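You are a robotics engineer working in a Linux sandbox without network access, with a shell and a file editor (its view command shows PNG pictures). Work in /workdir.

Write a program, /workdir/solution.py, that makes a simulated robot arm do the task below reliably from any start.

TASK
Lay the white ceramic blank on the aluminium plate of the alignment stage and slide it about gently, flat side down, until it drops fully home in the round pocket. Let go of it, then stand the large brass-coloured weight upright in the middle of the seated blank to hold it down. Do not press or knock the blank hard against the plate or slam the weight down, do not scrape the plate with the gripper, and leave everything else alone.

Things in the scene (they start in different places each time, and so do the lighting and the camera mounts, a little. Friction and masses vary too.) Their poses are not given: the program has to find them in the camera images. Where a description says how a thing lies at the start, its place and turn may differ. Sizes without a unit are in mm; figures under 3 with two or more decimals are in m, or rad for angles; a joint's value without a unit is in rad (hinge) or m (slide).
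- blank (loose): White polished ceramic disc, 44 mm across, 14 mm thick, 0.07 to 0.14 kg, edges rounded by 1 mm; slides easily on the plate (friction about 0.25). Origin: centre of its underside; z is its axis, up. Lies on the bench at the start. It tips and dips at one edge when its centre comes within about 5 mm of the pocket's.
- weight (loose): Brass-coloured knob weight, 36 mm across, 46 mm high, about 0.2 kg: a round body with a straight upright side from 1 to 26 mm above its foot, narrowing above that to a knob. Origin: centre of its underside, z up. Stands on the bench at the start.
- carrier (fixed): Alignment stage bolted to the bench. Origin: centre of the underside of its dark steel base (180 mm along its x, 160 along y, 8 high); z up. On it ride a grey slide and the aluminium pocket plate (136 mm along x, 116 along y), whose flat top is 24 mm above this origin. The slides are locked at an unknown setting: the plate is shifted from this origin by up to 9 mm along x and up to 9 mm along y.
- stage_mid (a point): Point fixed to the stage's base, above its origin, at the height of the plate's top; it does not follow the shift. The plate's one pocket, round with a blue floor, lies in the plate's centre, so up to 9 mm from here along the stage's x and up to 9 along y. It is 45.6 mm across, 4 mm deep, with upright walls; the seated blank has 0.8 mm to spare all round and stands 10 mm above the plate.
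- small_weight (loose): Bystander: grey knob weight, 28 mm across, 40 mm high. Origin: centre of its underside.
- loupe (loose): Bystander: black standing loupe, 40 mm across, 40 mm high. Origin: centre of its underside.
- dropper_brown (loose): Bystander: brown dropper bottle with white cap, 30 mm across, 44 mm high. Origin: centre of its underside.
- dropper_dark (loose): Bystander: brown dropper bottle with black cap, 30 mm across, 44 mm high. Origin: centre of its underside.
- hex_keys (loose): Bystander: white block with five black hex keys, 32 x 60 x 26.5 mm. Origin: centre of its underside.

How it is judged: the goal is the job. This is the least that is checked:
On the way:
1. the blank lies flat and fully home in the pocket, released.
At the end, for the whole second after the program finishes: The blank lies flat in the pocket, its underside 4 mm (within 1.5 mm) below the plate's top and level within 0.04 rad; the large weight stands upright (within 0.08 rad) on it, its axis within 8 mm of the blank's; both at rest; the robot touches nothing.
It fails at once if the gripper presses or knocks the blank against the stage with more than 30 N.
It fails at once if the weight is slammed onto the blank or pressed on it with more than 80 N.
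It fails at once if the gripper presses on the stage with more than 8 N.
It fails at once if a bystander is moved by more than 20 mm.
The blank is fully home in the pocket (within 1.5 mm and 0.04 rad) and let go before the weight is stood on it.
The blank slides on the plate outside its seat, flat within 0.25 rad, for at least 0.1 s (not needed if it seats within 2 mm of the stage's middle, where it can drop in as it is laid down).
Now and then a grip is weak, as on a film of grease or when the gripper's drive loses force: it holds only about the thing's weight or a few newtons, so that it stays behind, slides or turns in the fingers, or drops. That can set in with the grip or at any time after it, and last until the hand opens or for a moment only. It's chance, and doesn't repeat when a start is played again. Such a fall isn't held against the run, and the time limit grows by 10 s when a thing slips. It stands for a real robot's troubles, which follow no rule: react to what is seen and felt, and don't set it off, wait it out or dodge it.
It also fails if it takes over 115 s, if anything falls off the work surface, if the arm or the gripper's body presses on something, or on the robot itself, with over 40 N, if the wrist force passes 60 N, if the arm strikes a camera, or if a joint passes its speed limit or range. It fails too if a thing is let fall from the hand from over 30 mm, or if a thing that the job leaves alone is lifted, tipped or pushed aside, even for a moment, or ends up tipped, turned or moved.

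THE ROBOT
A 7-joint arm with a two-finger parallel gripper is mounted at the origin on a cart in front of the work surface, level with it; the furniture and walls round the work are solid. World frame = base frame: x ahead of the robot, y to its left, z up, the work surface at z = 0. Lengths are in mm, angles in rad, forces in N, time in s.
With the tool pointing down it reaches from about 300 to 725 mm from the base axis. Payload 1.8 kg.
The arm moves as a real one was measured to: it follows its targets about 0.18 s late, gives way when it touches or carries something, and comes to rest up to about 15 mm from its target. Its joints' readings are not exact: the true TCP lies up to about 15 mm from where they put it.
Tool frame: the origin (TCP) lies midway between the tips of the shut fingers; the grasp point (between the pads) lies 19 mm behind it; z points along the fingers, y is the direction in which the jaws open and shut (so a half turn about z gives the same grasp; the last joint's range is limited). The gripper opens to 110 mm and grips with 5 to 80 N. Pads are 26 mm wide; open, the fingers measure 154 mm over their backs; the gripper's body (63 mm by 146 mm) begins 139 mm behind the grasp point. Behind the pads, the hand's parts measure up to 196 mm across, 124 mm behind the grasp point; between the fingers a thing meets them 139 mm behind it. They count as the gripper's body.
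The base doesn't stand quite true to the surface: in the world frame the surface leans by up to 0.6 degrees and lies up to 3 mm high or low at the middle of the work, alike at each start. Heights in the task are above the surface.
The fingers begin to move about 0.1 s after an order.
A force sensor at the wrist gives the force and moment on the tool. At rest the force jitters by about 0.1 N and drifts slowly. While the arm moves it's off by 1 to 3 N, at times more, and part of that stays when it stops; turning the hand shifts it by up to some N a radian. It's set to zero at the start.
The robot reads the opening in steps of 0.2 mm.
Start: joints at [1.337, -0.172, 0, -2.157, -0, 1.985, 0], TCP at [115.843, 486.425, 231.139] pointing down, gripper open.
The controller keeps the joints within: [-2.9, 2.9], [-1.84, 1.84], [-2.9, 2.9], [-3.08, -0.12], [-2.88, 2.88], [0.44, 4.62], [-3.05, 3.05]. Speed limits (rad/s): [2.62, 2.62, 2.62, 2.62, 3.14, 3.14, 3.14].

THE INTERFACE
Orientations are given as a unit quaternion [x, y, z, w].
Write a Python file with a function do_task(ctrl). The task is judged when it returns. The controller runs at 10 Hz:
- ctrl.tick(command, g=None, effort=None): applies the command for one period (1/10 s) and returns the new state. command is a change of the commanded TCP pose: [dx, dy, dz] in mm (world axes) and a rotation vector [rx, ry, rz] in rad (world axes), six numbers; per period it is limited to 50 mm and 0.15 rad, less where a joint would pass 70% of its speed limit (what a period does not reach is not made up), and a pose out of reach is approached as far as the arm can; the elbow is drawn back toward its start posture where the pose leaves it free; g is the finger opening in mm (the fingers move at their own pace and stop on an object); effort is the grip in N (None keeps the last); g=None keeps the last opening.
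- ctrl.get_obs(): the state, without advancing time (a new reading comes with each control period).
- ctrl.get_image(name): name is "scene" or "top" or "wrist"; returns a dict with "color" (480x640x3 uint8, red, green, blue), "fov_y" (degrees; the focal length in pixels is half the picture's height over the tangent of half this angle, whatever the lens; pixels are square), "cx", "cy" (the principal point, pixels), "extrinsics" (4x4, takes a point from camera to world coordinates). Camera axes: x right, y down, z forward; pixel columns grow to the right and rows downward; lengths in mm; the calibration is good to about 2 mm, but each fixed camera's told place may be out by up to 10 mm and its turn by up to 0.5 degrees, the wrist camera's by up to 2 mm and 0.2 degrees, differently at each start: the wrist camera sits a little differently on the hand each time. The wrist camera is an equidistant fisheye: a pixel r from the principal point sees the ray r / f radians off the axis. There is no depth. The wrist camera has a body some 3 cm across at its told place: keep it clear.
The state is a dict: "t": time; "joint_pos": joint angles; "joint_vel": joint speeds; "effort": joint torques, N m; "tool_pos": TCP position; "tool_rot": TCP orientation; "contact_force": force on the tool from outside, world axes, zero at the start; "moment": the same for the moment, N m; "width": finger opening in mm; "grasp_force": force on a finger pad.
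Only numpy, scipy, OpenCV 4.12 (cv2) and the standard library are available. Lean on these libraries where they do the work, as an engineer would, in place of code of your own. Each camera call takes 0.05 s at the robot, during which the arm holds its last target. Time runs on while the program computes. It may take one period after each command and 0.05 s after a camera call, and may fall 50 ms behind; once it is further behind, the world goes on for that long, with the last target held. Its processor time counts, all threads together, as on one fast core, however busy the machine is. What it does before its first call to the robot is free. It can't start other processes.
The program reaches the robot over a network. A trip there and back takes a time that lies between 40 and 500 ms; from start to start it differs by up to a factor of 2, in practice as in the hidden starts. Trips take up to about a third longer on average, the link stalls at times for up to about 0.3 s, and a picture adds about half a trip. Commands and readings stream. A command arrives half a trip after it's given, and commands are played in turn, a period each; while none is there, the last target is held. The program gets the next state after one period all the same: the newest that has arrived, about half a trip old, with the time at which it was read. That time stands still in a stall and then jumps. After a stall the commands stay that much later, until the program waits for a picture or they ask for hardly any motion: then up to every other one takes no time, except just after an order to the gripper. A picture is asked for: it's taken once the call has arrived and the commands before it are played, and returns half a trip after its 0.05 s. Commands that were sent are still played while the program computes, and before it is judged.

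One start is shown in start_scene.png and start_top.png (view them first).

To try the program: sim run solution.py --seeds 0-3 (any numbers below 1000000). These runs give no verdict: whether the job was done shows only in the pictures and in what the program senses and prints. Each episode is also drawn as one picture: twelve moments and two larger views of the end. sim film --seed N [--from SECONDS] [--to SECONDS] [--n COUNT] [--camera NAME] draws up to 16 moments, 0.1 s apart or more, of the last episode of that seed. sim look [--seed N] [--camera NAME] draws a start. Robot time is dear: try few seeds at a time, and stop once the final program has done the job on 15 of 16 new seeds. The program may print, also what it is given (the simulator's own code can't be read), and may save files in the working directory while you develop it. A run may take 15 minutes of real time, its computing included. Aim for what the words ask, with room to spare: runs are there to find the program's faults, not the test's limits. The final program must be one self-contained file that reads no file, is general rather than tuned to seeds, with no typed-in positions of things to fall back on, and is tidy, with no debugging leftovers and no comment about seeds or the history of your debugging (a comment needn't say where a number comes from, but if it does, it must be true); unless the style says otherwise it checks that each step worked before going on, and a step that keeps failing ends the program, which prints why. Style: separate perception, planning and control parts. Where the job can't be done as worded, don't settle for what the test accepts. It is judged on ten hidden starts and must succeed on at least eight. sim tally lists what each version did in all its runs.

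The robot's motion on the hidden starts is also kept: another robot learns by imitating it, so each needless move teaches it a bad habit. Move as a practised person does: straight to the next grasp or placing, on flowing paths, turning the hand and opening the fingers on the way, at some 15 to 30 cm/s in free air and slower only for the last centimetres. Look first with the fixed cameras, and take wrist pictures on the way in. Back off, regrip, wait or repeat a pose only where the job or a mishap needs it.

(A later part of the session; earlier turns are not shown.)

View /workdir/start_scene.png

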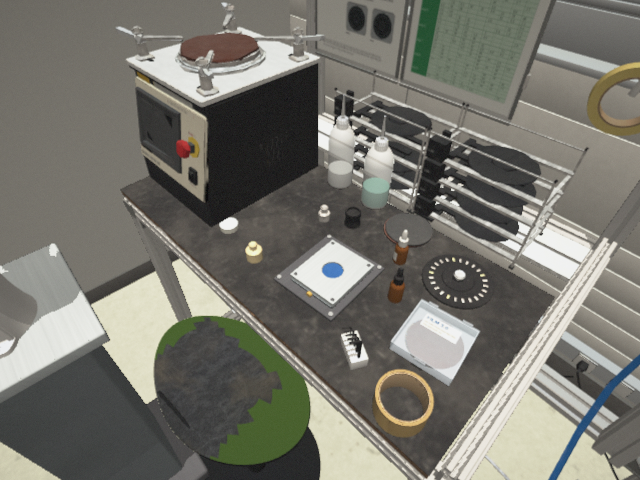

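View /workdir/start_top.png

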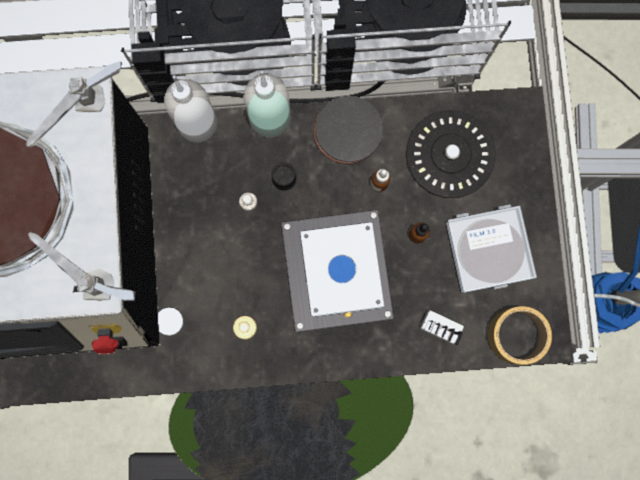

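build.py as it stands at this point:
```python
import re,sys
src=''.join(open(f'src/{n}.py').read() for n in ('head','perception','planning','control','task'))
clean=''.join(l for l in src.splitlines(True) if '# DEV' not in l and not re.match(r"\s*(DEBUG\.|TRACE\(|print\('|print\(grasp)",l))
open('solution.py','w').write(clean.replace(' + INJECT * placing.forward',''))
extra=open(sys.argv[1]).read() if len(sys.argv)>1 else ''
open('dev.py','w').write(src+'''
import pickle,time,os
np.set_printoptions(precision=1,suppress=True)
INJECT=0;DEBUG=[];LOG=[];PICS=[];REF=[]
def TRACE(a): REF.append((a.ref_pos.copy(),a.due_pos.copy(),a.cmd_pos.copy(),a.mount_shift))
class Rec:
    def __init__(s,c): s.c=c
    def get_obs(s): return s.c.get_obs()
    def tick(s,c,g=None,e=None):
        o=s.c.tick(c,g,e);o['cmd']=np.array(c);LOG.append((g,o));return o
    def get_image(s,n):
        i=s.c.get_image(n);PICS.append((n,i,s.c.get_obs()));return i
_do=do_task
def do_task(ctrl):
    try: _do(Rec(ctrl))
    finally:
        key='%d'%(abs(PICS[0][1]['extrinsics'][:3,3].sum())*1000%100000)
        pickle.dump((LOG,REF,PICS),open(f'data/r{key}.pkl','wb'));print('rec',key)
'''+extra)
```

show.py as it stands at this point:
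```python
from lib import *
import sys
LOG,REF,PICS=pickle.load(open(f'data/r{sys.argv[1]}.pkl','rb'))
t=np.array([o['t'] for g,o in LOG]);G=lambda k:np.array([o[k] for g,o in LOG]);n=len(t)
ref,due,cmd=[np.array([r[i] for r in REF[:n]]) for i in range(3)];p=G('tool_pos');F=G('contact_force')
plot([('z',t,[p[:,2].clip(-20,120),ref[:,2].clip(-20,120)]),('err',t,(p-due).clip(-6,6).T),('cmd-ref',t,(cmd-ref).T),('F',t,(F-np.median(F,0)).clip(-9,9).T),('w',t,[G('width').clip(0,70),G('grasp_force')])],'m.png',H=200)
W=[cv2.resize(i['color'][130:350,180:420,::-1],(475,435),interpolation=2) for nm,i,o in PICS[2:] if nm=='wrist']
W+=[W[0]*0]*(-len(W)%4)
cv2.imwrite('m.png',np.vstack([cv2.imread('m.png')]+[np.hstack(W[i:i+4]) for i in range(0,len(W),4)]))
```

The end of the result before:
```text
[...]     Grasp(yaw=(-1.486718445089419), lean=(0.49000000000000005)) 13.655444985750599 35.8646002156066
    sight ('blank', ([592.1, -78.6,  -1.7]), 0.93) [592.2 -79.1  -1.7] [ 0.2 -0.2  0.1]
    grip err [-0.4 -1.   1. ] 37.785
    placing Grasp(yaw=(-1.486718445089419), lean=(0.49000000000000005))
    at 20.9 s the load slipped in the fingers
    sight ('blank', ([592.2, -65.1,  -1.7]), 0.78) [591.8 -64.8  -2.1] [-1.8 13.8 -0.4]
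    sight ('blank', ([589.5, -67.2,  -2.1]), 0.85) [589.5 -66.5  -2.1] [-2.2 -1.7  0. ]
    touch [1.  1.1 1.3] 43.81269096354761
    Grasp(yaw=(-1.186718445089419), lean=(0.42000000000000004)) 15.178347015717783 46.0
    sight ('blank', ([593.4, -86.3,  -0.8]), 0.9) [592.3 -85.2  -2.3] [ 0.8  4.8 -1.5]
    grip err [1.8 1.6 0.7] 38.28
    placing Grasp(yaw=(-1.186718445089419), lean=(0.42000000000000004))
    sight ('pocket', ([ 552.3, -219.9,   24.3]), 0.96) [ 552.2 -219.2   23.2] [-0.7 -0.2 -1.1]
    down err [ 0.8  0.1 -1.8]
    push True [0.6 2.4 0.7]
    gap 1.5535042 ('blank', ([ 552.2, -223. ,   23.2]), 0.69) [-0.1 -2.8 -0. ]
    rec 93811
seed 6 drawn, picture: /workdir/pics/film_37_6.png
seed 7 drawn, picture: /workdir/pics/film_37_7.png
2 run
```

```bash
cd /workdir && python3 build.py && wc -l solution.py src/*.py && cat src/head.py src/control.py src/task.py
```

```bash
cd /workdir && cat src/perception.py
```

```bash
cd /workdir && cat src/planning.py build.py show.py; python3 show.py 93811
```

```text
  932 solution.py
   51 src/arm.py
  183 src/control.py
   47 src/head.py
  294 src/perception.py
  184 src/planning.py
  238 src/task.py
 1929 total
"""Seat the ceramic blank in the stage's pocket and stand the brass weight on it.

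The blank is laid on the plate just beside the pocket. The fingers then loosen and one pad slides
it along until it drops in and is felt to stop against the pocket's far wall. The hand leans away
from the tall machine beside the work as far as is needed to keep the wrist clear of it.

Parts: perception, planning, control, and the task that joins them. Units: mm, rad, N, s.
"""
from collections import deque
from dataclasses import dataclass, replace

import cv2
import numpy as np
from scipy.interpolate import PchipInterpolator
from scipy.ndimage import map_coordinates, uniform_filter1d
from scipy.optimize import least_squares
from scipy.spatial import cKDTree
from scipy.spatial.transform import Rotation

UP = np.array([0.0, 0.0, 1.0])
PLATE_HEIGHT = 24.0
POCKET_DEPTH = 4.0
CLUTTER_HEIGHT = 46.0
PAD_HALF_WIDTH = 12.3


class Mishap(Exception):
    """A step went wrong in a way that another try may put right."""


class Failure(Exception):
    """The job cannot go on."""


def flat(vector):
    return vector * (1 - UP)


def unit(vector):
    return vector / np.maximum(np.linalg.norm(vector, axis=-1, keepdims=True), 1e-9)


def circle(count):
    angles = np.linspace(0, 2 * np.pi, count, endpoint=False)
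    return np.c_[np.cos(angles), np.sin(angles)]


# ---------------------------------------------------------------- control

FAST = 280.0
BRISK = 170.0
GENTLE = 70.0
CREEP = 12.0
FINGER_GIVE = 4.0


class Arm:
    """Follows a reference pose, making up for the lag and the friction of the arm's soft joints."""

    JOINT_SPRING = np.diag([40.0, 30, 50, 25, 35, 25, 10])
    FLANGE_SPRING = np.diag([400.0, 400, 400, 15, 15, 15])
    FRICTION = np.array([0.55, 0.77, 0.43, 0.8, 0.64, 0.26, 0.34])
    SAG = 0.7
    BUMP = 14.0

    def __init__(self, ctrl):
        self.ctrl = ctrl
        self.obs = ctrl.get_obs()
        self.cmd_pos, self.cmd_rot = self.pos, self.rot
        self.forces = deque([self.force], maxlen=6)
        self.mount_shift = np.zeros(3)
        self.opening = self.effort = self.held_width = None
        self.lift = 0.0
        self.delay = 3.0
        self.ref_rot = self.rot
        self.relax()
        self.tare()

    @property
    def pos(self):
        return np.array(self.obs["tool_pos"], float)

    @property
    def rot(self):
        return Rotation.from_quat(self.obs["tool_rot"])

    @property
    def force(self):
        return np.array(self.obs["contact_force"], float)

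    @property
    def width(self):
        return self.obs["width"]

    def relax(self):
        """Take the present place as the reference and stop pushing against anything."""
        self.ref_pos = self.pos
        self.trail = deque([(self.ref_pos, self.ref_rot)] * 9, maxlen=9)
        self.preload = np.zeros(7)
        self.trim = np.zeros(3)

    def _extend_trail(self):
        """The trail holds the poses that an ideal lagging arm would have taken, newest first."""
        pos, rot = self.trail[0]
        turn = Rotation.from_rotvec(0.45 * (self.ref_rot * rot.inv()).as_rotvec())
        self.trail.appendleft((pos + 0.45 * (self.ref_pos - pos), turn * rot))

    def _tracking_error(self):
        """How far the reading lies from the trail, allowing for the link's delay, which is learnt on the move."""
        places = np.array([pos for pos, _ in self.trail])
        if np.linalg.norm(np.diff(places[1:7], axis=0), axis=1).min() > 4:
            self.delay += 0.3 * (np.linalg.norm(places - self.pos, axis=1).argmin() - self.delay)
        due_pos, due_rot = self.trail[round(self.delay)]
        self.due_pos = due_pos  # DEV
        error, travel = due_pos - self.pos, self.ref_pos - due_pos
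        error -= travel * (travel @ error) / (travel @ travel + 9)
        return error, (due_rot * self.rot.inv()).as_rotvec()

    def step(self, pos, rot=None):
        rot = self.ref_rot if rot is None else rot
        stride = np.r_[pos - self.ref_pos, (rot * self.ref_rot.inv()).as_rotvec()]
        self.ref_pos, self.ref_rot = np.array(pos, float), rot
        self._extend_trail()
        error, twist = self._tracking_error()

        # Each joint's spring is wound up by its friction, the way that the joint has to go.
        frames = link_frames(np.asarray(self.obs["joint_pos"], float))
        tip = tool_jacobian(frames, WRIST_TO_TIP)[1]
        flange = np.diag([1e-3, 1e-3, 1e-3, 1, 1, 1]) @ tool_jacobian(frames, WRIST_TO_FLANGE)[1]
        inverse = np.linalg.pinv(tip)
        wanted = inverse @ (200 * stride + 20 * np.r_[error, twist / 2])
        self.preload = np.clip(self.preload + wanted, -1, 1)
        spring = flange.T @ self.FLANGE_SPRING @ flange + self.JOINT_SPRING
        lead = tip @ np.linalg.solve(spring, self.FRICTION * self.preload + tip[2] / 1000 * (self.SAG + self.lift))
        self.trim *= np.exp(-np.linalg.norm(stride[:3]) / 8)
        self.trim = np.clip(self.trim + 0.06 * np.clip(error, -3, 3), -5, 5)

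        inertia = 1.3 * (self.trail[0][0] - 2 * self.trail[1][0] + self.trail[2][0])
        target_pos = self.ref_pos + lead[:3] + inertia + self.trim + 0.45 * np.clip(error, -5, 5)
        target_rot = Rotation.from_rotvec(lead[3:]) * self.ref_rot
        command = np.r_[target_pos - self.cmd_pos, (target_rot * self.cmd_rot.inv()).as_rotvec()]
        command /= max(1, np.linalg.norm(command[:3]) / 45, np.linalg.norm(command[3:]) / 0.14,
                       np.abs(inverse @ command).max() / 0.16)
        self.cmd_pos = self.cmd_pos + command[:3]
        self.cmd_rot = Rotation.from_rotvec(command[3:]) * self.cmd_rot
        TRACE(self)
        self.obs = self.ctrl.tick(command, self.opening, self.effort)
        self._watch()

    def _watch(self):
        self.forces.append(self.force)
        if np.linalg.norm(self.forces[-1] - self.forces[0]) > self.BUMP:
            self.forces = deque([self.force], maxlen=6)
            self.relax()
            raise Mishap("the hand bumped into something")
        if self.held_width is not None and self.width < self.held_width - 3:
            self.held_width = None
            raise Mishap("the load slipped in the fingers")

    def hold(self, periods):
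        for _ in range(periods):
            self.step(self.ref_pos)

    def glide(self, waypoints, speed, rotation=None, opening=None, lean_from=0.0):
        """Flow through the waypoints, turning the hand and setting the fingers on the way.

        The hand starts to lean once the share `lean_from` of the way is done.
        """
        angles = hand_angles(self.ref_rot)
        turn = np.zeros(3) if rotation is None else hand_angles(rotation) - angles
        starts = np.array([0, lean_from, lean_from])
        for pos, share in zip(*smooth_path([self.ref_pos, *waypoints], speed, np.linalg.norm(turn))):
            if opening is not None and share > 0.4:
                self.opening = opening
            self.step(pos, hand_rotation(angles + turn * np.clip((share - starts) / (0.95 - starts), 0, 1)))

    def settle(self, tolerance, periods=12):
        """Hold until the TCP is within the tolerance (for each axis) of its reference."""
        for _ in range(periods):
            if np.all(np.abs(self.pos - self.ref_pos) < tolerance):
                return
            self.hold(1)

    def tare(self):
        self.free_force = np.median(self.forces, axis=0)

    def feel(self, direction, distance, threshold, speed=CREEP, expected=0.0):
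        """Creep along a direction until the force since the last tare resists it; returns whether it did.

        Before the `expected` distance only a much greater force counts.
        """
        start, resisted = self.ref_pos, 0
        for travelled in np.r_[np.arange(0, distance, speed / 10)[1:], [distance] * 6]:
            self.step(start + direction * travelled)
            limit = threshold if travelled >= expected else 4 * threshold
            resisted = resisted + 1 if (self.free_force - self.force) @ direction > limit else 0
            if resisted == 2:
                self.relax()
                return True
        return False

    def grip(self, width, effort):
        """Close on a thing of the given width; from then on a slip is noticed."""
        self.opening, self.effort = 0, effort
        for _ in range(15):
            before = self.width
            self.hold(1)
            if self.obs["grasp_force"] > 2 and abs(self.width - before) < 0.5 or self.width < width - 14:
                break
        if not -1.5 < width - self.width < FINGER_GIVE + 6:
            raise Mishap(f"the fingers closed to {self.width:.0f} mm instead of {width:.0f} mm")
        self.held_width = self.width

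    def release(self, opening):
        self.held_width, self.lift, self.opening = None, 0.0, opening
        for _ in range(10):
            self.hold(1)
            if self.width > opening - 2.5:
                return

    def look(self, camera="wrist"):
        view = View(self.ctrl.get_image(camera), fisheye=camera == "wrist")
        self.obs = self.ctrl.get_obs()
        if camera == "wrist":
            view.origin += self.rot.apply(self.mount_shift)
        for _ in range(round(self.delay) + 2):
            self._extend_trail()
        return view


# ---------------------------------------------------------------- task

TRIES = 4
LATEST_TRY = 92.0
EFFORT = {BLANK: 20.0, WEIGHT: 30.0}
HEAVINESS = {BLANK: 1.0, WEIGHT: 2.0}
GLIMPSE = 0.42
CLEAR_SIGHT = 0.55
LAY_OFFSET = 12.0
SLIDE_OPENING = 47.0


class Job:
    """Keeps track of where things are, in the frame of the arm's own readings, and runs the steps."""

    def __init__(self, ctrl):
        self.arm = arm = Arm(ctrl)
        top = arm.look("top")
        arm.mount_shift = wrist_mount_shift(arm.look(), arm.pos, arm.rot, arm.width)
        self.machine = machine = find_machine(top)
        hidden = machine.hides(top, np.indices(top.rgb.shape[1::-1]).T)
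        self.clutter = find_clutter(top, hidden, machine)
        self.places = {}
        for shape, out, height in ((POCKET, 240, PLATE_HEIGHT), (WEIGHT, 100, 0), (BLANK, 100, 0)):
            near = machine.corner + 70 * machine.along + out * machine.outward + height * UP
            place, score = locate(top, shape, near, 210, 0.1, hidden)
            print('top', DEBUG[-1])
            if score < GLIMPSE:
                place = self.look_under_machine() if shape is BLANK else None
            if place is None:
                raise Failure(f"the {shape.name} does not show in the fixed cameras' pictures")
            self.places[shape] = place
        self.registered = False
        self.last_grasp = None

    def look_under_machine(self):
        scene = self.arm.look("scene")
        pocket, _ = locate(scene, POCKET, self.places[POCKET], 50, 0.1)
        scene.origin += self.places[POCKET] - pocket
        return find_blank_under(scene, self.machine)

    def register(self, shift):
        """Move everything seen from above by the error that the hand has found in it."""
        self.places = {shape: place + shift for shape, place in self.places.items()}
        self.machine = replace(self.machine, corner=self.machine.corner + shift)
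        self.clutter = self.clutter + shift
        self.registered = True

    def sight(self, shape, span=35.0, height_doubt=12.0):
        """Take a wrist picture and update the shape's place from it."""
        view, near, pocket = self.arm.look(), self.places[shape], self.places[POCKET]
        covered = self.machine.overlaps(near, shape.radius)
        place, score = locate(view, shape, near, span, height_doubt, machine=self.machine if covered else None)
        if score < CLEAR_SIGHT and shape is BLANK and np.linalg.norm(flat(near - pocket)) < span + 70:
            place, score = locate(view, BLANK_ON_PLATE, flat(near) + pocket[2] * UP, span, 0.1)
            if np.linalg.norm(place - pocket) > 80:
                score = 0
        print('sight', DEBUG[-1], place, place - near)
        if score < CLEAR_SIGHT:
            raise Mishap(f"the {shape.name} does not show in the wrist picture")
        if not self.registered:
            self.register(place - near)
        self.places[shape] = place
        return place

    def vacate(self, shape):
        """Take the shape out of the map of what stands on the bench."""
        self.clutter = self.clutter[np.linalg.norm(flat(self.clutter - self.places[shape]), axis=1) > shape.radius + 10]

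    def fly(self, hover, rotation, opening, way_out=()):
        arm = self.arm
        if self.machine.wall_distance(arm.ref_pos) < -100:
            arm.glide(route_round(self.machine, arm.ref_pos, hover), FAST, rotation, opening, lean_from=0.5)
        else:
            arm.glide([*way_out, hover], FAST, rotation, opening)

    def draw_out_blank(self):
        """Press the shut fingertips on the part of the blank that shows, and draw it clear of the machine."""
        arm, outward = self.arm, self.machine.outward
        rotation = draw_rotation(self.machine)
        back = rotation.apply([0, 0, -1])
        shown = self.machine.wall_distance(self.places[BLANK]) + BLANK.radius
        touch = (BLANK.radius - np.clip(shown - 7, 6, 20)) * outward + BLANK.top * UP
        hover = self.places[BLANK] + touch + HOVER * back - 22 * self.machine.along
        self.fly(hover, rotation, 0)
        # The height is not known yet, but going in along the line of sight makes up for that.
        target = self.sight(BLANK, height_doubt=0.1) + touch
        arm.glide([target + 30 * back, target + 14 * back], GENTLE)
        arm.settle(2.0)
        arm.tare()
        if not arm.feel(-back, 36, 1.5, 1.5 * CREEP):
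            raise Mishap("the fingertips did not meet the blank")
        print('touch', (arm.pos - target), shown)
        self.register(back * (arm.pos - target)[2] / back[2])
        goal = draw_goal(self.places[BLANK], self.machine, self.clutter)
        self.vacate(BLANK)
        arm.lift = -4.0
        arm.glide([arm.ref_pos + goal - self.places[BLANK]], 0.6 * GENTLE)
        arm.settle([3, 3, np.inf])
        arm.lift = 0.0
        self.places[BLANK] = goal
        return [arm.ref_pos + 35 * back]

    def pick(self, shape):
        """Grip the shape; returns the grasp and the shape's origin from the TCP."""
        arm, way_out = self.arm, ()
        grasp, clearance = choose_grasp(shape, self.places[shape], self.places[POCKET], self.machine, self.clutter)
        if shape is BLANK and (clearance < -5 or self.machine.overlaps(self.places[BLANK], BLANK.radius)):
            way_out = self.draw_out_blank()
            grasp, clearance = choose_grasp(shape, self.places[shape], self.places[POCKET], self.machine, self.clutter)
        print(grasp, clearance, self.machine.wall_distance(self.places[shape]))
        offset = grasp.offset(shape)
        hover = self.places[shape] + offset + HOVER / grasp.back[2] * grasp.back
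        self.fly(hover, grasp.rotation, approach_opening(shape), way_out)
        target = self.sight(shape, height_doubt=3.0 if shape is WEIGHT else 15.0) + offset
        arm.glide([target + (shape.top + 14) * grasp.back, target], GENTLE)
        arm.settle([2.5, 2.5, 1.2])
        arm.grip(2 * shape.radius, EFFORT[shape])
        arm.lift = HEAVINESS[shape]
        self.vacate(shape)
        print('grip err', arm.pos - target, arm.width)
        held, jaw = self.places[shape] - arm.pos, arm.rot.apply([0, 1, 0])
        self.last_grasp = arm.pos, held
        return grasp, held - jaw * (held @ jaw)

    def carry(self, shape, grasp, placing, held, goal):
        """Take the load to above the goal; returns its origin from the TCP with the hand turned for placing."""
        start, pocket = self.places[shape], self.places[POCKET]
        level = pocket[2] - PLATE_HEIGHT + passing_height(start, goal, self.clutter, pocket)
        off_wall = max(shape.radius + 12 - self.machine.wall_distance(start), 0) * self.machine.outward
        raised = flat(start) + (level - 4) * UP + off_wall
        turned = Rotation.from_euler("z", placing.yaw - grasp.yaw).apply(held)
        self.arm.glide([raised - held, flat(goal) + level * UP - turned], BRISK, placing.rotation)
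        return turned

    def set_down(self, tcp, what):
        """Lower the load until it is felt to rest, which should be with the TCP at the given place."""
        arm = self.arm
        arm.glide([tcp + 12 * UP, tcp + 4 * UP], 0.7 * GENTLE)
        arm.settle([1.5, 1.5, 3], 8)
        if not arm.feel(-UP, 22, arm.lift + 0.8, 1.25 * CREEP):
            raise Mishap(f"{what} was not felt to touch down")
        print('down err', arm.pos - tcp)

    def seat_blank(self):
        arm = self.arm
        grasp, held = self.pick(BLANK)
        placing = choose_placing(BLANK, grasp, self.places[POCKET], self.machine)
        print('placing', placing)
        side = placing.rotation.apply([0, 1, 0])
        side *= np.sign(side @ (self.places[BLANK] - self.places[POCKET]))
        beside = self.places[POCKET] - 32 * placing.forward + LAY_OFFSET * side
        held = self.carry(BLANK, grasp, placing, held, beside)
        pocket = self.sight(POCKET)
        self.places[WEIGHT][2] = pocket[2] - PLATE_HEIGHT
        arm.tare()
        self.set_down(pocket + LAY_OFFSET * side - held + INJECT * placing.forward, "the blank")
        arm.release(SLIDE_OPENING)
        self.places[BLANK] = pocket

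        # One pad slides the blank in, and is stopped when the blank meets the pocket's far wall.
        play = (SLIDE_OPENING + FINGER_GIVE) / 2 - BLANK.radius
        height = (pocket + placing.offset(BLANK))[2]
        stop = flat(pocket - held - play * side) + np.clip(arm.pos[2], height - 4, height) * UP + INJECT * placing.forward
        arm.tare()
        way = stop - arm.ref_pos
        stopped = arm.feel(unit(way), np.linalg.norm(way) + 12, 1.1, expected=np.linalg.norm(way) + 2)
        print('push', stopped, (arm.pos - stop) @ np.array([-side, placing.forward, UP]).T)
        arm.release(approach_opening(BLANK))
        arm.glide([arm.ref_pos + 45 * placing.back], BRISK)
        view = arm.look()
        found = locate(view, BLANK_ON_PLATE, pocket, 15, 0.5)[0]  # DEV
        print('gap', widest_blue(view, pocket), DEBUG[-1], None if found is None else found - pocket)
        if widest_blue(view, pocket) > 2.6:
            raise Mishap("the blank did not drop home")

    def stand_weight(self):
        arm = self.arm
        grasp, held = self.pick(WEIGHT)
        seat = self.places[POCKET] + (BLANK.top - POCKET_DEPTH) * UP
        placing = choose_placing(WEIGHT, grasp, seat, self.machine)
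        print('placing', placing)
        held = self.carry(WEIGHT, grasp, placing, held, seat)
        arm.tare()
        self.set_down(seat - held, "the weight")
        arm.release(approach_opening(WEIGHT))
        self.places[WEIGHT] = seat
        arm.glide([arm.ref_pos + HOVER * placing.back], BRISK)
        miss = self.sight(WEIGHT, height_doubt=0.5) - seat
        if np.linalg.norm(flat(miss)) > 5.5:
            raise Mishap("the weight is not in the middle of the blank")

    def recover(self, shape):
        """Put back whatever is still in the fingers, then find the shape again from higher up."""
        arm = self.arm
        if arm.opening == 0 and self.last_grasp is not None:
            picked_at, held = self.last_grasp
            where = arm.pos + held
            arm.held_width = None
            arm.relax()
            arm.hold(3)
            if arm.width > 5:
                arm.glide([arm.ref_pos + 20 * UP, flat(picked_at) + (arm.ref_pos[2] + 20) * UP], BRISK)
                arm.tare()
                arm.feel(-UP, arm.ref_pos[2] - picked_at[2], 3.0, 3 * CREEP)
            else:
                self.places[shape] = flat(where) + self.places[shape][2] * UP
        if self.last_grasp is not None or arm.width > 5:
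            arm.release(approach_opening(shape) + 10)
        self.last_grasp = None
        back = arm.ref_rot.apply([0, 0, -1])
        arm.glide([arm.ref_pos + 40 * back, self.places[shape] + 100 * back], BRISK)
        self.sight(shape, span=110.0 if self.registered else 35.0, height_doubt=20.0)

    def persist(self, step, shape):
        """Run a step, trying again after a mishap."""
        for attempt in range(TRIES):
            try:
                if attempt:
                    self.recover(shape)
                return step()
            except Mishap as mishap:
                reason = mishap
                print(f"at {self.arm.obs['t']:.1f} s {mishap}")
                if self.arm.obs["t"] > LATEST_TRY:
                    break
        raise Failure(f"giving up on the {shape.name}: {reason}")


def do_task(ctrl):
    try:
        job = Job(ctrl)
        job.persist(job.seat_blank, BLANK)
        job.persist(job.stand_weight, WEIGHT)
    except Failure as failure:
        print("stopped:", failure)
    else:
        print("done: the blank is seated and the weight stands on it")
```

```text
# ---------------------------------------------------------------- perception

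@dataclass(frozen=True)
class Shape:
    """A round thing, given by the circles (height, radius) that make its outline.

    A hollow one is seen through its rim. A faint one may be lighter or darker than its ground.
    """
    name: str
    rings: tuple
    top: float
    hollow: bool = False
    faint: bool = False

    @property
    def radius(self):
        return max(radius for _, radius in self.rings)


BLANK = Shape("blank", ((0.8, 22.0), (13.2, 22.0)), 14.0)
BLANK_ON_PLATE = replace(BLANK, faint=True)
WEIGHT = Shape("weight", ((1.0, 18.15), (26.0, 18.15), (42.0, 7.5)), 46.0)
POCKET = Shape("pocket", ((0.0, 22.9), (-POCKET_DEPTH, 22.1)), 0.0, hollow=True)
NORMALS = circle(64)
RING = np.c_[circle(96), np.zeros(96)]


class View:
    """One picture with its camera model."""

    def __init__(self, shot, fisheye=False):
        self.rgb = shot["color"].astype(np.float32)
        self.focal = self.rgb.shape[0] / 2 / np.tan(np.radians(shot["fov_y"]) / 2)
        self.centre = np.array([shot["cx"], shot["cy"]])
        pose = np.asarray(shot["extrinsics"], float)
        self.axes, self.origin = pose[:3, :3], pose[:3, 3].copy()
        self.fisheye = fisheye

    def project(self, points):
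        local = (points - self.origin) @ self.axes
        if not self.fisheye:
            return self.centre + self.focal * local[..., :2] / local[..., 2:]
        angle = np.arctan2(np.linalg.norm(local[..., :2], axis=-1, keepdims=True), local[..., 2:])
        return self.centre + self.focal * angle * unit(local[..., :2])

    def rays(self, pixels):
        offset = (pixels - self.centre) / self.focal
        size = np.linalg.norm(offset, axis=-1, keepdims=True)
        if self.fisheye:
            local = np.concatenate([np.sin(size) * unit(offset), np.cos(size)], axis=-1)
        else:
            local = np.concatenate([offset, np.ones_like(size)], axis=-1)
        return unit(local @ self.axes.T)

    def sinking(self, point):
        """The direction in the picture in which a point moves as it sinks."""
        return self.project(point - UP) - self.project(point)

    def on_level(self, pixels, height):
        rays = self.rays(pixels)
        return self.origin + rays * (height - self.origin[2]) / rays[..., 2:]


def sample(image, pixels):
    return map_coordinates(image, [pixels[..., 1], pixels[..., 0]], order=1, mode="nearest")


def finger_mask(rgb):
    return (rgb[..., 2] < 0.45 * rgb[..., 0]) & (rgb[..., 0] > 50)


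def brass_mask(rgb):
    return (rgb[..., 2] < 0.9 * rgb[..., 1]) & (rgb[..., 1] > 70) & ~finger_mask(rgb)


def blue_mask(rgb):
    return rgb[..., 2] > 1.3 * rgb[..., 0] + 10


def appearance(view, shape):
    """An image in which the shape is brighter than its surroundings, and a mask of its colour."""
    rgb = view.rgb
    if shape is POCKET:
        return np.maximum(rgb[..., 2] - rgb[..., 0], 0) + 30, blue_mask(rgb)
    if shape is WEIGHT:
        return np.maximum(rgb[..., 0] - rgb[..., 2], 0) + 20, brass_mask(rgb)
    return rgb[..., 2] + 10, (rgb[..., 2] > 85) & (rgb[..., 2] > 0.86 * rgb[..., 1]) & ~blue_mask(rgb)


def outline(view, shape, position):
    """The pixels of the shape's outline that face along NORMALS, and how far each is from the next ring."""
    rings = view.project(np.array([position + radius * RING + height * UP for height, radius in shape.rings]))
    reach = rings @ NORMALS.T
    extent = -reach.max(axis=1) if shape.hollow else reach.max(axis=1)
    ring = extent.argmax(axis=0)
    pixels = rings[ring, reach.argmax(axis=1)[ring, np.arange(len(NORMALS))]]
    return pixels, np.diff(np.sort(extent, axis=0), axis=0)[-1]


def search(view, shape, near, span, hidden, exposed):
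    """Vote for the exposed part of the shape's outline within `span` of `near`; returns the place and its score."""
    image, colour = appearance(view, shape)
    anchor = np.rint(view.project(near + shape.top / 2 * UP))
    pixels = outline(view, shape, near)[0]
    half = int(span * np.ptp(pixels, axis=0).min() / (2 * shape.radius))
    pixels, normals = pixels[exposed], NORMALS[exposed]
    if shape.faint:
        # The near edge of the top face is often the clearest of all.
        nearside = NORMALS @ unit(view.sinking(near)) > 0.3
        pixels = np.vstack([pixels, outline(view, replace(shape, hollow=True), near)[0][nearside]])
        normals = np.vstack([normals, NORMALS[nearside]])
    offsets = np.rint(pixels - anchor).astype(np.int32)
    pad = int(np.abs(offsets).max()) + 1
    size = 2 * (half + pad) + 1

    def window(layer):
        return cv2.getRectSubPix(layer.astype(np.float32), (size, size), tuple(anchor))

    def shifted(layer, du, dv):
        return layer[pad + dv:size - pad + dv, pad + du:size - pad + du]

    slope_v, slope_u = np.gradient(cv2.GaussianBlur(np.log(window(image)), (0, 0), 1.0))
    steepness = np.hypot(slope_u, slope_v) + 1e-6
    visible = 1 - window(cv2.dilate(hidden.astype(np.uint8), np.ones((3, 3), np.uint8)))
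    strength = np.minimum(steepness / (0.015 if shape.faint else 0.12), 1) * visible
    fall_u, fall_v = -slope_u / steepness, -slope_v / steepness
    votes = seen = 0
    for (du, dv), (nu, nv) in zip(offsets[::2], normals[::2].tolist()):
        facing = shifted(fall_u, du, dv) * nu + shifted(fall_v, du, dv) * nv
        aligned = (np.abs(facing) if shape.faint else facing) > 0.93
        votes = votes + aligned * shifted(strength, du, dv)
        seen = seen + shifted(visible, du, dv)
    body = cv2.fillConvexPoly(np.zeros((2 * pad + 1,) * 2, np.float32), cv2.convexHull(offsets + pad), 1)
    coloured, shown = (cv2.filter2D(layer, -1, body / body.sum()) for layer in (window(colour) * visible, visible))
    score = votes / (0.7 * seen + 0.15 * len(offsets)) * shifted(coloured / np.maximum(shown, 0.05), 0, 0)
    _, best, _, peak = cv2.minMaxLoc(score)
    return view.on_level(anchor + peak - half, near[2] + shape.top / 2) - shape.top / 2 * UP, best


def refine(view, shape, position, height_doubt, hidden, exposed):
    """Fit the shape's outline to the picture's edges. Its apparent size gives its height."""
    image, _ = appearance(view, shape)
    blocked = cv2.dilate(hidden.astype(np.uint8), np.ones((5, 5), np.uint8))
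    height = position[2]
    for reach in (4.0, 3.0, 2.5):
        steps = np.arange(-reach, reach + 0.1, 0.5)
        middles = steps[1:] - 0.25
        base, band = outline(view, shape, position)
        profiles = sample(image, base[:, None] + steps[:, None] * NORMALS[:, None])
        fall = np.abs(np.diff(profiles)) if shape.faint else np.maximum(-np.diff(profiles), 0)
        fall *= np.abs(middles - middles[np.argmax(fall / profiles[:, 1:], axis=1), None]) <= 1.5
        edge = base + NORMALS * (fall @ middles / (fall.sum(axis=1) + 1e-6))[:, None]
        usable = fall.sum(axis=1) > (0.03 if shape.faint else 0.25) * profiles.min(axis=1)
        usable &= exposed & (sample(blocked, edge) == 0)
        if view.fisheye and not shape.hollow:
            # Where only a sliver of the side wall shows, its two edges blur into one.
            usable &= (band < 0.3) | (band > 2.8) | (NORMALS @ view.sinking(position) < 0)

        def misfit(move):
            gaps = np.sum((outline(view, shape, position + move)[0] - edge) * NORMALS, axis=1)[usable]
            softened = np.sign(gaps) * np.sqrt(np.log1p((gaps / 0.4) ** 2))
            return np.r_[softened, 2 * (position[2] + move[2] - height) / height_doubt]

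        position = position + least_squares(misfit, np.zeros(3), max_nfev=10).x
    return position


def locate(view, shape, near, span, height_doubt, hidden=None, machine=None):
    """Where the shape is and how well it matches, from 0 to 1.

    Pixels that are `hidden` do not count, nor does the part that the `machine` is expected to cover.
    """
    if hidden is None:
        hidden = finger_mask(view.rgb)
    exposed = np.ones(len(NORMALS), bool)
    if machine is not None:
        exposed = ~machine.hides(view, outline(view, shape, near)[0], margin=2.0)
        exposed |= NORMALS @ unit(view.project(near + machine.outward) - view.project(near)) > 0.75
    place, score = search(view, shape, near, span, hidden, exposed)
    DEBUG.append((shape.name, place, round(score, 2)))
    return refine(view, shape, place, height_doubt, hidden, exposed), score


def widest_blue(view, pocket):
    """The width of the widest strip of the pocket's floor that shows."""
    radii = np.arange(0, POCKET.radius + 4, 0.25)
    spokes = view.project(pocket - POCKET_DEPTH * UP + radii[:, None] * RING[:, None])
    blueness = np.maximum(1 - view.rgb[..., 0] / (view.rgb[..., 2] + 1) - 0.15, 0)
    return 0.25 * np.sort(np.minimum(sample(blueness, spokes) / 0.3, 1).sum(axis=1))[-3]


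def wrist_mount_shift(view, tool_pos, tool_rot, opening):
    """How far the wrist camera sits from its told place, in tool axes, from the open fingers' tips."""
    sides = np.array([-1.0, 1.0])
    corners = tool_pos + tool_rot.apply([[PAD_HALF_WIDTH, side * (opening / 2 + 0.2), 0] for side in sides])
    blue = view.rgb[..., 2]
    found = []
    for side, pixel in zip(sides, view.project(corners)):
        lines = []
        for along, across, run in (((0, 1), (1, 0), np.arange(12, 28)),
                                   ((side, 0.4), (0, 1), np.arange(14, 40))):
            steps = np.arange(-9, 10)
            base = pixel + np.outer(run, along)
            change = np.abs(np.diff(sample(blue, base[:, None] + np.outer(steps, across))))
            change *= np.abs(np.arange(18) - change.argmax(axis=1)[:, None]) <= 2
            edge = base + np.outer(change @ (steps[1:] - 0.5) / change.sum(axis=1), across)
            du, dv, u, v = cv2.fitLine(edge.astype(np.float32), cv2.DIST_HUBER, 0, 0.01, 0.01).ravel()
            lines.append(np.cross([u, v, 1.0], [u + du, v + dv, 1.0]))
        crossing = np.cross(*lines)
        found.append(crossing[:2] / crossing[2])
    fit = least_squares(lambda shift: (view.project(corners - tool_rot.apply(shift)) - found).ravel(), np.zeros(3))
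    return np.clip(fit.x, -3, 3)


@dataclass(frozen=True)
class Machine:
    """The tall machine beside the work: its lid's near corner and the directions of its side wall."""
    corner: np.ndarray
    along: np.ndarray
    outward: np.ndarray

    HEIGHT = 310.0
    DEPTH = 320.0
    PANEL = 60.0
    FOOT = 42.0
    GAP = 17.0
    OVERHANG = 10.0

    def wall_distance(self, point):
        return (point - self.corner) @ self.outward + self.OVERHANG

    def clearance(self, points):
        """Distance from the housing, from the clamp above its corner and from the bottles level with its rear."""
        local = (points - self.corner) @ np.array([self.along, self.outward, UP]).T
        along, out, up = np.moveaxis(local, -1, 0)

        def box(*beyond):
            return np.linalg.norm(np.maximum(beyond, 0), axis=0) + np.minimum(np.max(beyond, axis=0), 0)

        return np.min([box(-self.PANEL - along, out, up - self.HEIGHT - 5),
                       box(-along, out + 15, up - self.HEIGHT - 75),
                       box(np.abs(along - 16) - 12, out - 29, np.abs(up - self.HEIGHT - 60) - 10),
                       box(self.DEPTH - 20 - along, up - 180),
                       box(self.DEPTH - along, up - 250)], axis=0)

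    def overlaps(self, point, radius):
        return (self.wall_distance(point) < radius) & ((point - self.corner) @ self.along > -self.FOOT - radius)

    def hides(self, view, pixels, margin=0.0):
        """Whether the machine, which stands on feet, covers the bench at these pixels."""
        return self.overlaps(view.on_level(pixels, self.GAP), margin)


def find_machine(top):
    """The machine, from the long edge where its white lid meets its black side."""
    grey = top.rgb.min(axis=2)
    edge = np.zeros(grey.shape, np.uint8)
    edge[:, 6:-6] = (grey[:, :-12] > 120) & (grey[:, 5:-7] > 100) & (grey[:, 6:-6] <= 100) & (grey[:, 12:] < 80)
    edge[:, grey.shape[1] // 2:] = 0
    lines = cv2.HoughLines(edge, 1.5, np.radians(0.5), 60, min_theta=-0.3, max_theta=0.3)
    if lines is None:
        raise Failure("the machine beside the work does not show in the top picture")
    distance, angle = lines[0, 0]
    pixels = np.argwhere(edge)[:, ::-1].astype(float)
    pixels = pixels[np.abs(pixels @ [np.cos(angle), np.sin(angle)] - distance) < 3.5]
    unbroken = max(np.split(pixels, np.flatnonzero(np.diff(pixels[:, 1]) > 60) + 1), key=len)
    points = top.on_level(unbroken, Machine.HEIGHT)
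    middle = points.mean(axis=0)
    along = np.linalg.svd(points - middle, full_matrices=False)[2][0]
    along = unit(flat(along * np.sign(along @ middle)))
    return Machine(flat(middle + along * np.min((points - middle) @ along)), along, np.cross(along, UP))


def find_blank_under(scene, machine):
    """A blank that lies wholly under the machine's edge, from the sliver of its side that shows, or None."""
    along = np.arange(-machine.FOOT, machine.DEPTH - 60, 2.0)
    foot = machine.corner - machine.OVERHANG * machine.outward + np.outer(along, machine.along)
    strip = foot[:, None] + np.outer(np.arange(-12, 1, 2), machine.outward) + 4 * UP
    level = uniform_filter1d(sample(scene.rgb[..., 2], scene.project(strip)).max(axis=1), 11)
    if level.max() < 1.35 * np.median(level):
        return None
    return foot[level.argmax()] - (BLANK.radius + 2) * machine.outward


def find_clutter(top, hidden, machine):
    """Points on whatever stands on the bench: all that is pale, brown or black on its dark grey."""
    rgb = cv2.GaussianBlur(top.rgb, (0, 0), 1.0)
    level = rgb.max(axis=2)
    bench = np.median(level[~hidden & (level < 110)])
    standing = (level > 1.9 * bench) | (rgb[..., 0] > 1.6 * rgb[..., 2] + 8) | (level < 0.42 * bench)
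    points = top.on_level(np.argwhere(standing & ~hidden)[::2, ::-1].astype(float), CLUTTER_HEIGHT / 2)
    return points[machine.wall_distance(points) > 12]
```

```text
# ---------------------------------------------------------------- planning

LEANS = {BLANK: np.arange(0.14, 0.57, 0.07), WEIGHT: np.arange(0, 0.64, 0.07)}
DRAW_LEAN = 0.62
ARM_MARGIN = 10.0
TIP_HEIGHT = {BLANK: 3.0, WEIGHT: 7.0}
FINGER_ROOM = 9.0
HOVER = 65.0

# The arm: its links (reach, rise, sense of the quarter twist) and spheres (x, y, z, radius) that cover it.
LINKS = ((0, 333, 0), (0, 0, -1), (0, 316, 1), (82.5, 0, 1), (-82.5, 384, -1), (0, 0, 1), (88, 0, 1))
REST_POSTURE = np.array([1.337, -0.172, 0, -2.157, 0, 1.985, 0])
WRIST_TO_FLANGE = 107.0
WRIST_TO_TIP = 348.3
FOREARM_SPHERES = np.array([[x, 106 + 0.2 * z, z, 24] for x in (-26, 0, 26) for z in range(-200, 21, 20)]
                           + [[0, y, 0, 52] for y in (0, 30, 60, 80)] + [[0, 0, -220, 60]], float)
HAND_SPHERES = np.array([[x, y, z, 20] for x in (-16, 16) for y in (-57, 0, 57) for z in (125, 150, 185)]
                        + [[73, 19, 127, 26], [0, 0, 70, 52], [0, 0, 0, 55]], float)


@dataclass(frozen=True)
class Grasp:
    """A hand that faces `yaw` and leans that way about its jaw axis, so that both pads stay upright."""
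    yaw: float
    lean: float

    @property
    def forward(self):
        return np.array([np.cos(self.yaw), np.sin(self.yaw), 0.0])

    @property
    def rotation(self):
        return hand_rotation([self.yaw, self.lean, 0])

    @property
    def back(self):
        return self.rotation.apply([0, 0, -1])

    def offset(self, shape):
        """The TCP from the shape's origin. A leaning pad grips near its low corner."""
        corner = max(PAD_HALF_WIDTH - 20 * self.lean, 5.5) * self.forward + TIP_HEIGHT[shape] * UP
        return corner - self.rotation.apply([PAD_HALF_WIDTH, 0, 0])


def approach_opening(shape):
    return 2 * (shape.radius + FINGER_ROOM)


def link_frames(joints):
    """The seven links' frames, for any number of joint vectors at once."""
    frame, frames = np.eye(4), []
    for (reach, rise, twist), angle in zip(LINKS, np.moveaxis(joints, -1, 0)):
        level = 1 - abs(twist)
        mount = np.array([[1, 0, 0, reach], [0, level, -twist, -twist * rise],
                          [0, twist, level, level * rise], [0, 0, 0, 1]])
        turn = np.tile(np.eye(4), np.shape(angle) + (1, 1))
        turn[..., 0, 0] = turn[..., 1, 1] = np.cos(angle)
        turn[..., 1, 0], turn[..., 0, 1] = np.sin(angle), -np.sin(angle)
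        frame = frame @ mount @ turn
        frames.append(frame)
    return np.stack(frames, axis=-3)


def tool_jacobian(frames, length):
    """The point `length` along the last joint's axis, and its Jacobian."""
    origins, axes = frames[..., :3, 3], frames[..., :3, 2]
    point = origins[..., -1:, :] + length * axes[..., -1:, :]
    return point[..., 0, :], np.concatenate([np.cross(axes, point - origins), axes], axis=-1).swapaxes(-1, -2)


def arm_postures(positions, rotations):
    """The joints for each TCP pose, with the elbow drawn toward its rest posture, and the distance left."""
    joints = np.tile(REST_POSTURE, (len(positions), 1))
    joints[:, 0] = np.arctan2(positions[:, 1], positions[:, 0])
    joints[:, 6] = joints[:, 0] - hand_angles(rotations)[:, 0]
    for _ in range(10):
        frames = link_frames(joints)
        tips, jacobian = tool_jacobian(frames, WRIST_TO_TIP)
        twist = (rotations * Rotation.from_matrix(frames[:, -1, :3, :3]).inv()).as_rotvec()
        draw = (0.7 * (REST_POSTURE - joints) * [0, 1, 1, 1, 1, 1, 0])[..., None]
        change = draw + np.linalg.pinv(jacobian) @ (np.c_[positions - tips, twist][..., None] - jacobian @ draw)
        joints += np.clip(change[..., 0], -0.4, 0.4)
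    return joints, np.linalg.norm(positions - tips, axis=1)


def arm_clearance(positions, rotations, machine):
    """For each TCP pose, the gap between the arm and the tall things, and how near it is to its limits."""
    joints, miss = arm_postures(positions, rotations)
    frames = link_frames(joints)
    strain = miss + 30 * np.maximum(joints[:, 3] + 1.15, 0) + 50 * np.maximum(np.abs(joints[:, 6]) - 2.7, 0)
    gaps = np.inf
    for link, spheres in ((4, FOREARM_SPHERES), (6, HAND_SPHERES)):
        centres = spheres[:, :3] @ frames[:, link, :3, :3].swapaxes(1, 2) + frames[:, link, None, :3, 3]
        gaps = np.minimum(gaps, np.min(machine.clearance(centres) - spheres[:, 3], axis=1))
    return gaps, strain


def choose_grasp(shape, place, goal, machine, clutter):
    """The most upright grasp that keeps the arm and the fingers off other things, and the arm's clearance."""
    square = np.arctan2(machine.outward[1], machine.outward[0])
    grasps = [Grasp(square + turn, lean) for turn in np.linspace(-1.2, 1.2, 9)
              for lean in LEANS[shape]]
    rotations = Rotation.concatenate([grasp.rotation for grasp in grasps])
    offsets = np.array([grasp.offset(shape) for grasp in grasps])
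    clearance, strain = arm_clearance(place + offsets, rotations, machine)
    clearance = np.minimum(clearance, arm_clearance(goal + offsets, rotations, machine)[0])

    fingers = np.array([[x, side * y, -z] for x in (-PAD_HALF_WIDTH, 0, PAD_HALF_WIDTH) for side in (-1, 1)
                        for z in (0, 20, 40) for y in (shape.radius, approach_opening(shape) / 2 + 2 + 0.3 * z)])
    tips = (place + offsets)[:, None] + fingers @ rotations.as_matrix().swapaxes(1, 2)
    others = cKDTree(clutter[np.linalg.norm(flat(clutter - place), axis=1) > shape.radius + 12, :2])
    room = np.minimum(others.query(tips[..., :2])[0], machine.clearance(tips) + machine.OVERHANG + 15).min(axis=1)

    awkward = np.array([14 * grasp.lean + 2.5 * abs(grasp.yaw - square) for grasp in grasps])
    best = np.argmin(0.8 * np.maximum(ARM_MARGIN - clearance, 0) + np.maximum(18 - room, 0) + awkward + strain)
    return grasps[best], clearance[best]


def choose_placing(shape, grasp, goal, machine):
    """The grasp turned about the upright no more than is needed to work at the goal with ease."""
    turns = np.linspace(-1.0, 1.0, 11)
    grasps = [replace(grasp, yaw=grasp.yaw + turn) for turn in turns]
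    rotations = Rotation.concatenate([turned.rotation for turned in grasps])
    low = np.array([goal + turned.offset(shape) for turned in grasps])
    clearance, _ = arm_clearance(low, rotations, machine)
    _, strain = arm_clearance(low + rotations.apply([0, 0, -HOVER]), rotations, machine)
    return grasps[np.argmin(np.maximum(ARM_MARGIN - clearance, 0) + strain + 6 * np.abs(turns))]


def draw_rotation(machine):
    """The hand for drawing a thing out from under the machine: one finger's back toward the wall."""
    return hand_rotation([np.arctan2(machine.along[1], machine.along[0]), 0, DRAW_LEAN])


def draw_goal(place, machine, clutter):
    """The nearby spot, clear of the machine and of other things, to which a blank is drawn."""
    others = cKDTree(clutter[np.linalg.norm(flat(clutter - place), axis=1) > BLANK.radius + 12, :2])
    spots = np.array([place + (out - machine.wall_distance(place)) * machine.outward + along * machine.along
                      for out in (30, 38, 46) for along in (-24, -12, 0, 12, 24)])
    room = others.query((spots + 8 * machine.outward)[:, :2])[0] - BLANK.radius
    aside = np.abs((spots - place) @ machine.along)
    return spots[np.argmax(np.minimum(room, 20) + 0.3 * machine.wall_distance(spots) - 0.1 * aside)]


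def route_round(machine, start, goal):
    """Waypoints that take the hand from the machine's far side round its near corner."""
    front = machine.corner - (machine.PANEL + 115) * machine.along
    height = (start[2] + goal[2]) / 2
    return [front - 170 * machine.outward + (height + 20) * UP,
            front + 20 * machine.along + 60 * machine.outward + (height - 10) * UP, goal]


def passing_height(start, goal, clutter, pocket):
    """How far above the bench a load has to travel to clear the stage and what stands in its way."""
    line = np.linspace(start[:2], goal[:2], 30)
    apart = (np.linalg.norm(flat(clutter - start), axis=1) > 34) & (np.linalg.norm(flat(clutter - pocket), axis=1) > 95)
    blocked = cKDTree(clutter[apart, :2]).query(line)[0].min() < 50
    return (CLUTTER_HEIGHT if blocked else PLATE_HEIGHT + BLANK.top - POCKET_DEPTH) + 14


def hand_angles(rotation):
    """Yaw, lean and roll from pointing straight down. Turning by these keeps within the last joint's range."""
    return (rotation * Rotation.from_euler("x", np.pi)).as_euler("ZYX")


def hand_rotation(angles):
    return Rotation.from_euler("ZYX", angles) * Rotation.from_euler("x", np.pi)


def smooth_path(points, speed, turn=0.0):
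    """Positions along a flowing curve through the points, one for each period, and the share done."""
    points = np.asarray(points, float)
    knots = np.r_[0, np.cumsum(np.sqrt(np.linalg.norm(np.diff(points, axis=0), axis=1)) + 1e-3)]
    curve = PchipInterpolator(knots, points)(np.linspace(0, knots[-1], 200))
    travelled = np.r_[0, np.cumsum(np.linalg.norm(np.diff(curve, axis=0), axis=1) + 1e-6)]
    cruise = max(travelled[-1] / speed, turn / 0.9, 0.25)
    ramp = min(2 + speed / 90, 10 * cruise)
    count = int(np.ceil(10 * cruise + ramp))
    ticks = np.arange(count) + 0.5
    pace = np.sin(np.pi / 2 * np.minimum(np.minimum(ticks, count - ticks) / ramp, 1)) ** 2
    shares = np.minimum(np.cumsum(pace) / pace.sum(), 1)
    return np.array([np.interp(shares * travelled[-1], travelled, axis) for axis in curve.T]).T, shares


import re,sys
src=''.join(open(f'src/{n}.py').read() for n in ('head','perception','planning','control','task'))
clean=''.join(l for l in src.splitlines(True) if '# DEV' not in l and not re.match(r"\s*(DEBUG\.|TRACE\(|print\('|print\(grasp)",l))
open('solution.py','w').write(clean.replace(' + INJECT * placing.forward',''))
extra=open(sys.argv[1]).read() if len(sys.argv)>1 else ''
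open('dev.py','w').write(src+'''
import pickle,time,os
np.set_printoptions(precision=1,suppress=True)
INJECT=0;DEBUG=[];LOG=[];PICS=[];REF=[]
def TRACE(a): REF.append((a.ref_pos.copy(),a.due_pos.copy(),a.cmd_pos.copy(),a.mount_shift))
class Rec:
    def __init__(s,c): s.c=c
    def get_obs(s): return s.c.get_obs()
    def tick(s,c,g=None,e=None):
        o=s.c.tick(c,g,e);o['cmd']=np.array(c);LOG.append((g,o));return o
    def get_image(s,n):
        i=s.c.get_image(n);PICS.append((n,i,s.c.get_obs()));return i
_do=do_task
def do_task(ctrl):
    try: _do(Rec(ctrl))
    finally:
        key='%d'%(abs(PICS[0][1]['extrinsics'][:3,3].sum())*1000%100000)
        pickle.dump((LOG,REF,PICS),open(f'data/r{key}.pkl','wb'));print('rec',key)
'''+extra)
from lib import *
import sys
LOG,REF,PICS=pickle.load(open(f'data/r{sys.argv[1]}.pkl','rb'))
t=np.array([o['t'] for g,o in LOG]);G=lambda k:np.array([o[k] for g,o in LOG]);n=len(t)
ref,due,cmd=[np.array([r[i] for r in REF[:n]]) for i in range(3)];p=G('tool_pos');F=G('contact_force')
plot([('z',t,[p[:,2].clip(-20,120),ref[:,2].clip(-20,120)]),('err',t,(p-due).clip(-6,6).T),('cmd-ref',t,(cmd-ref).T),('F',t,(F-np.median(F,0)).clip(-9,9).T),('w',t,[G('width').clip(0,70),G('grasp_force')])],'m.png',H=200)
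W=[cv2.resize(i['color'][130:350,180:420,::-1],(475,435),interpolation=2) for nm,i,o in PICS[2:] if nm=='wrist']
W+=[W[0]*0]*(-len(W)%4)
cv2.imwrite('m.png',np.vstack([cv2.imread('m.png')]+[np.hstack(W[i:i+4]) for i in range(0,len(W),4)]))
```

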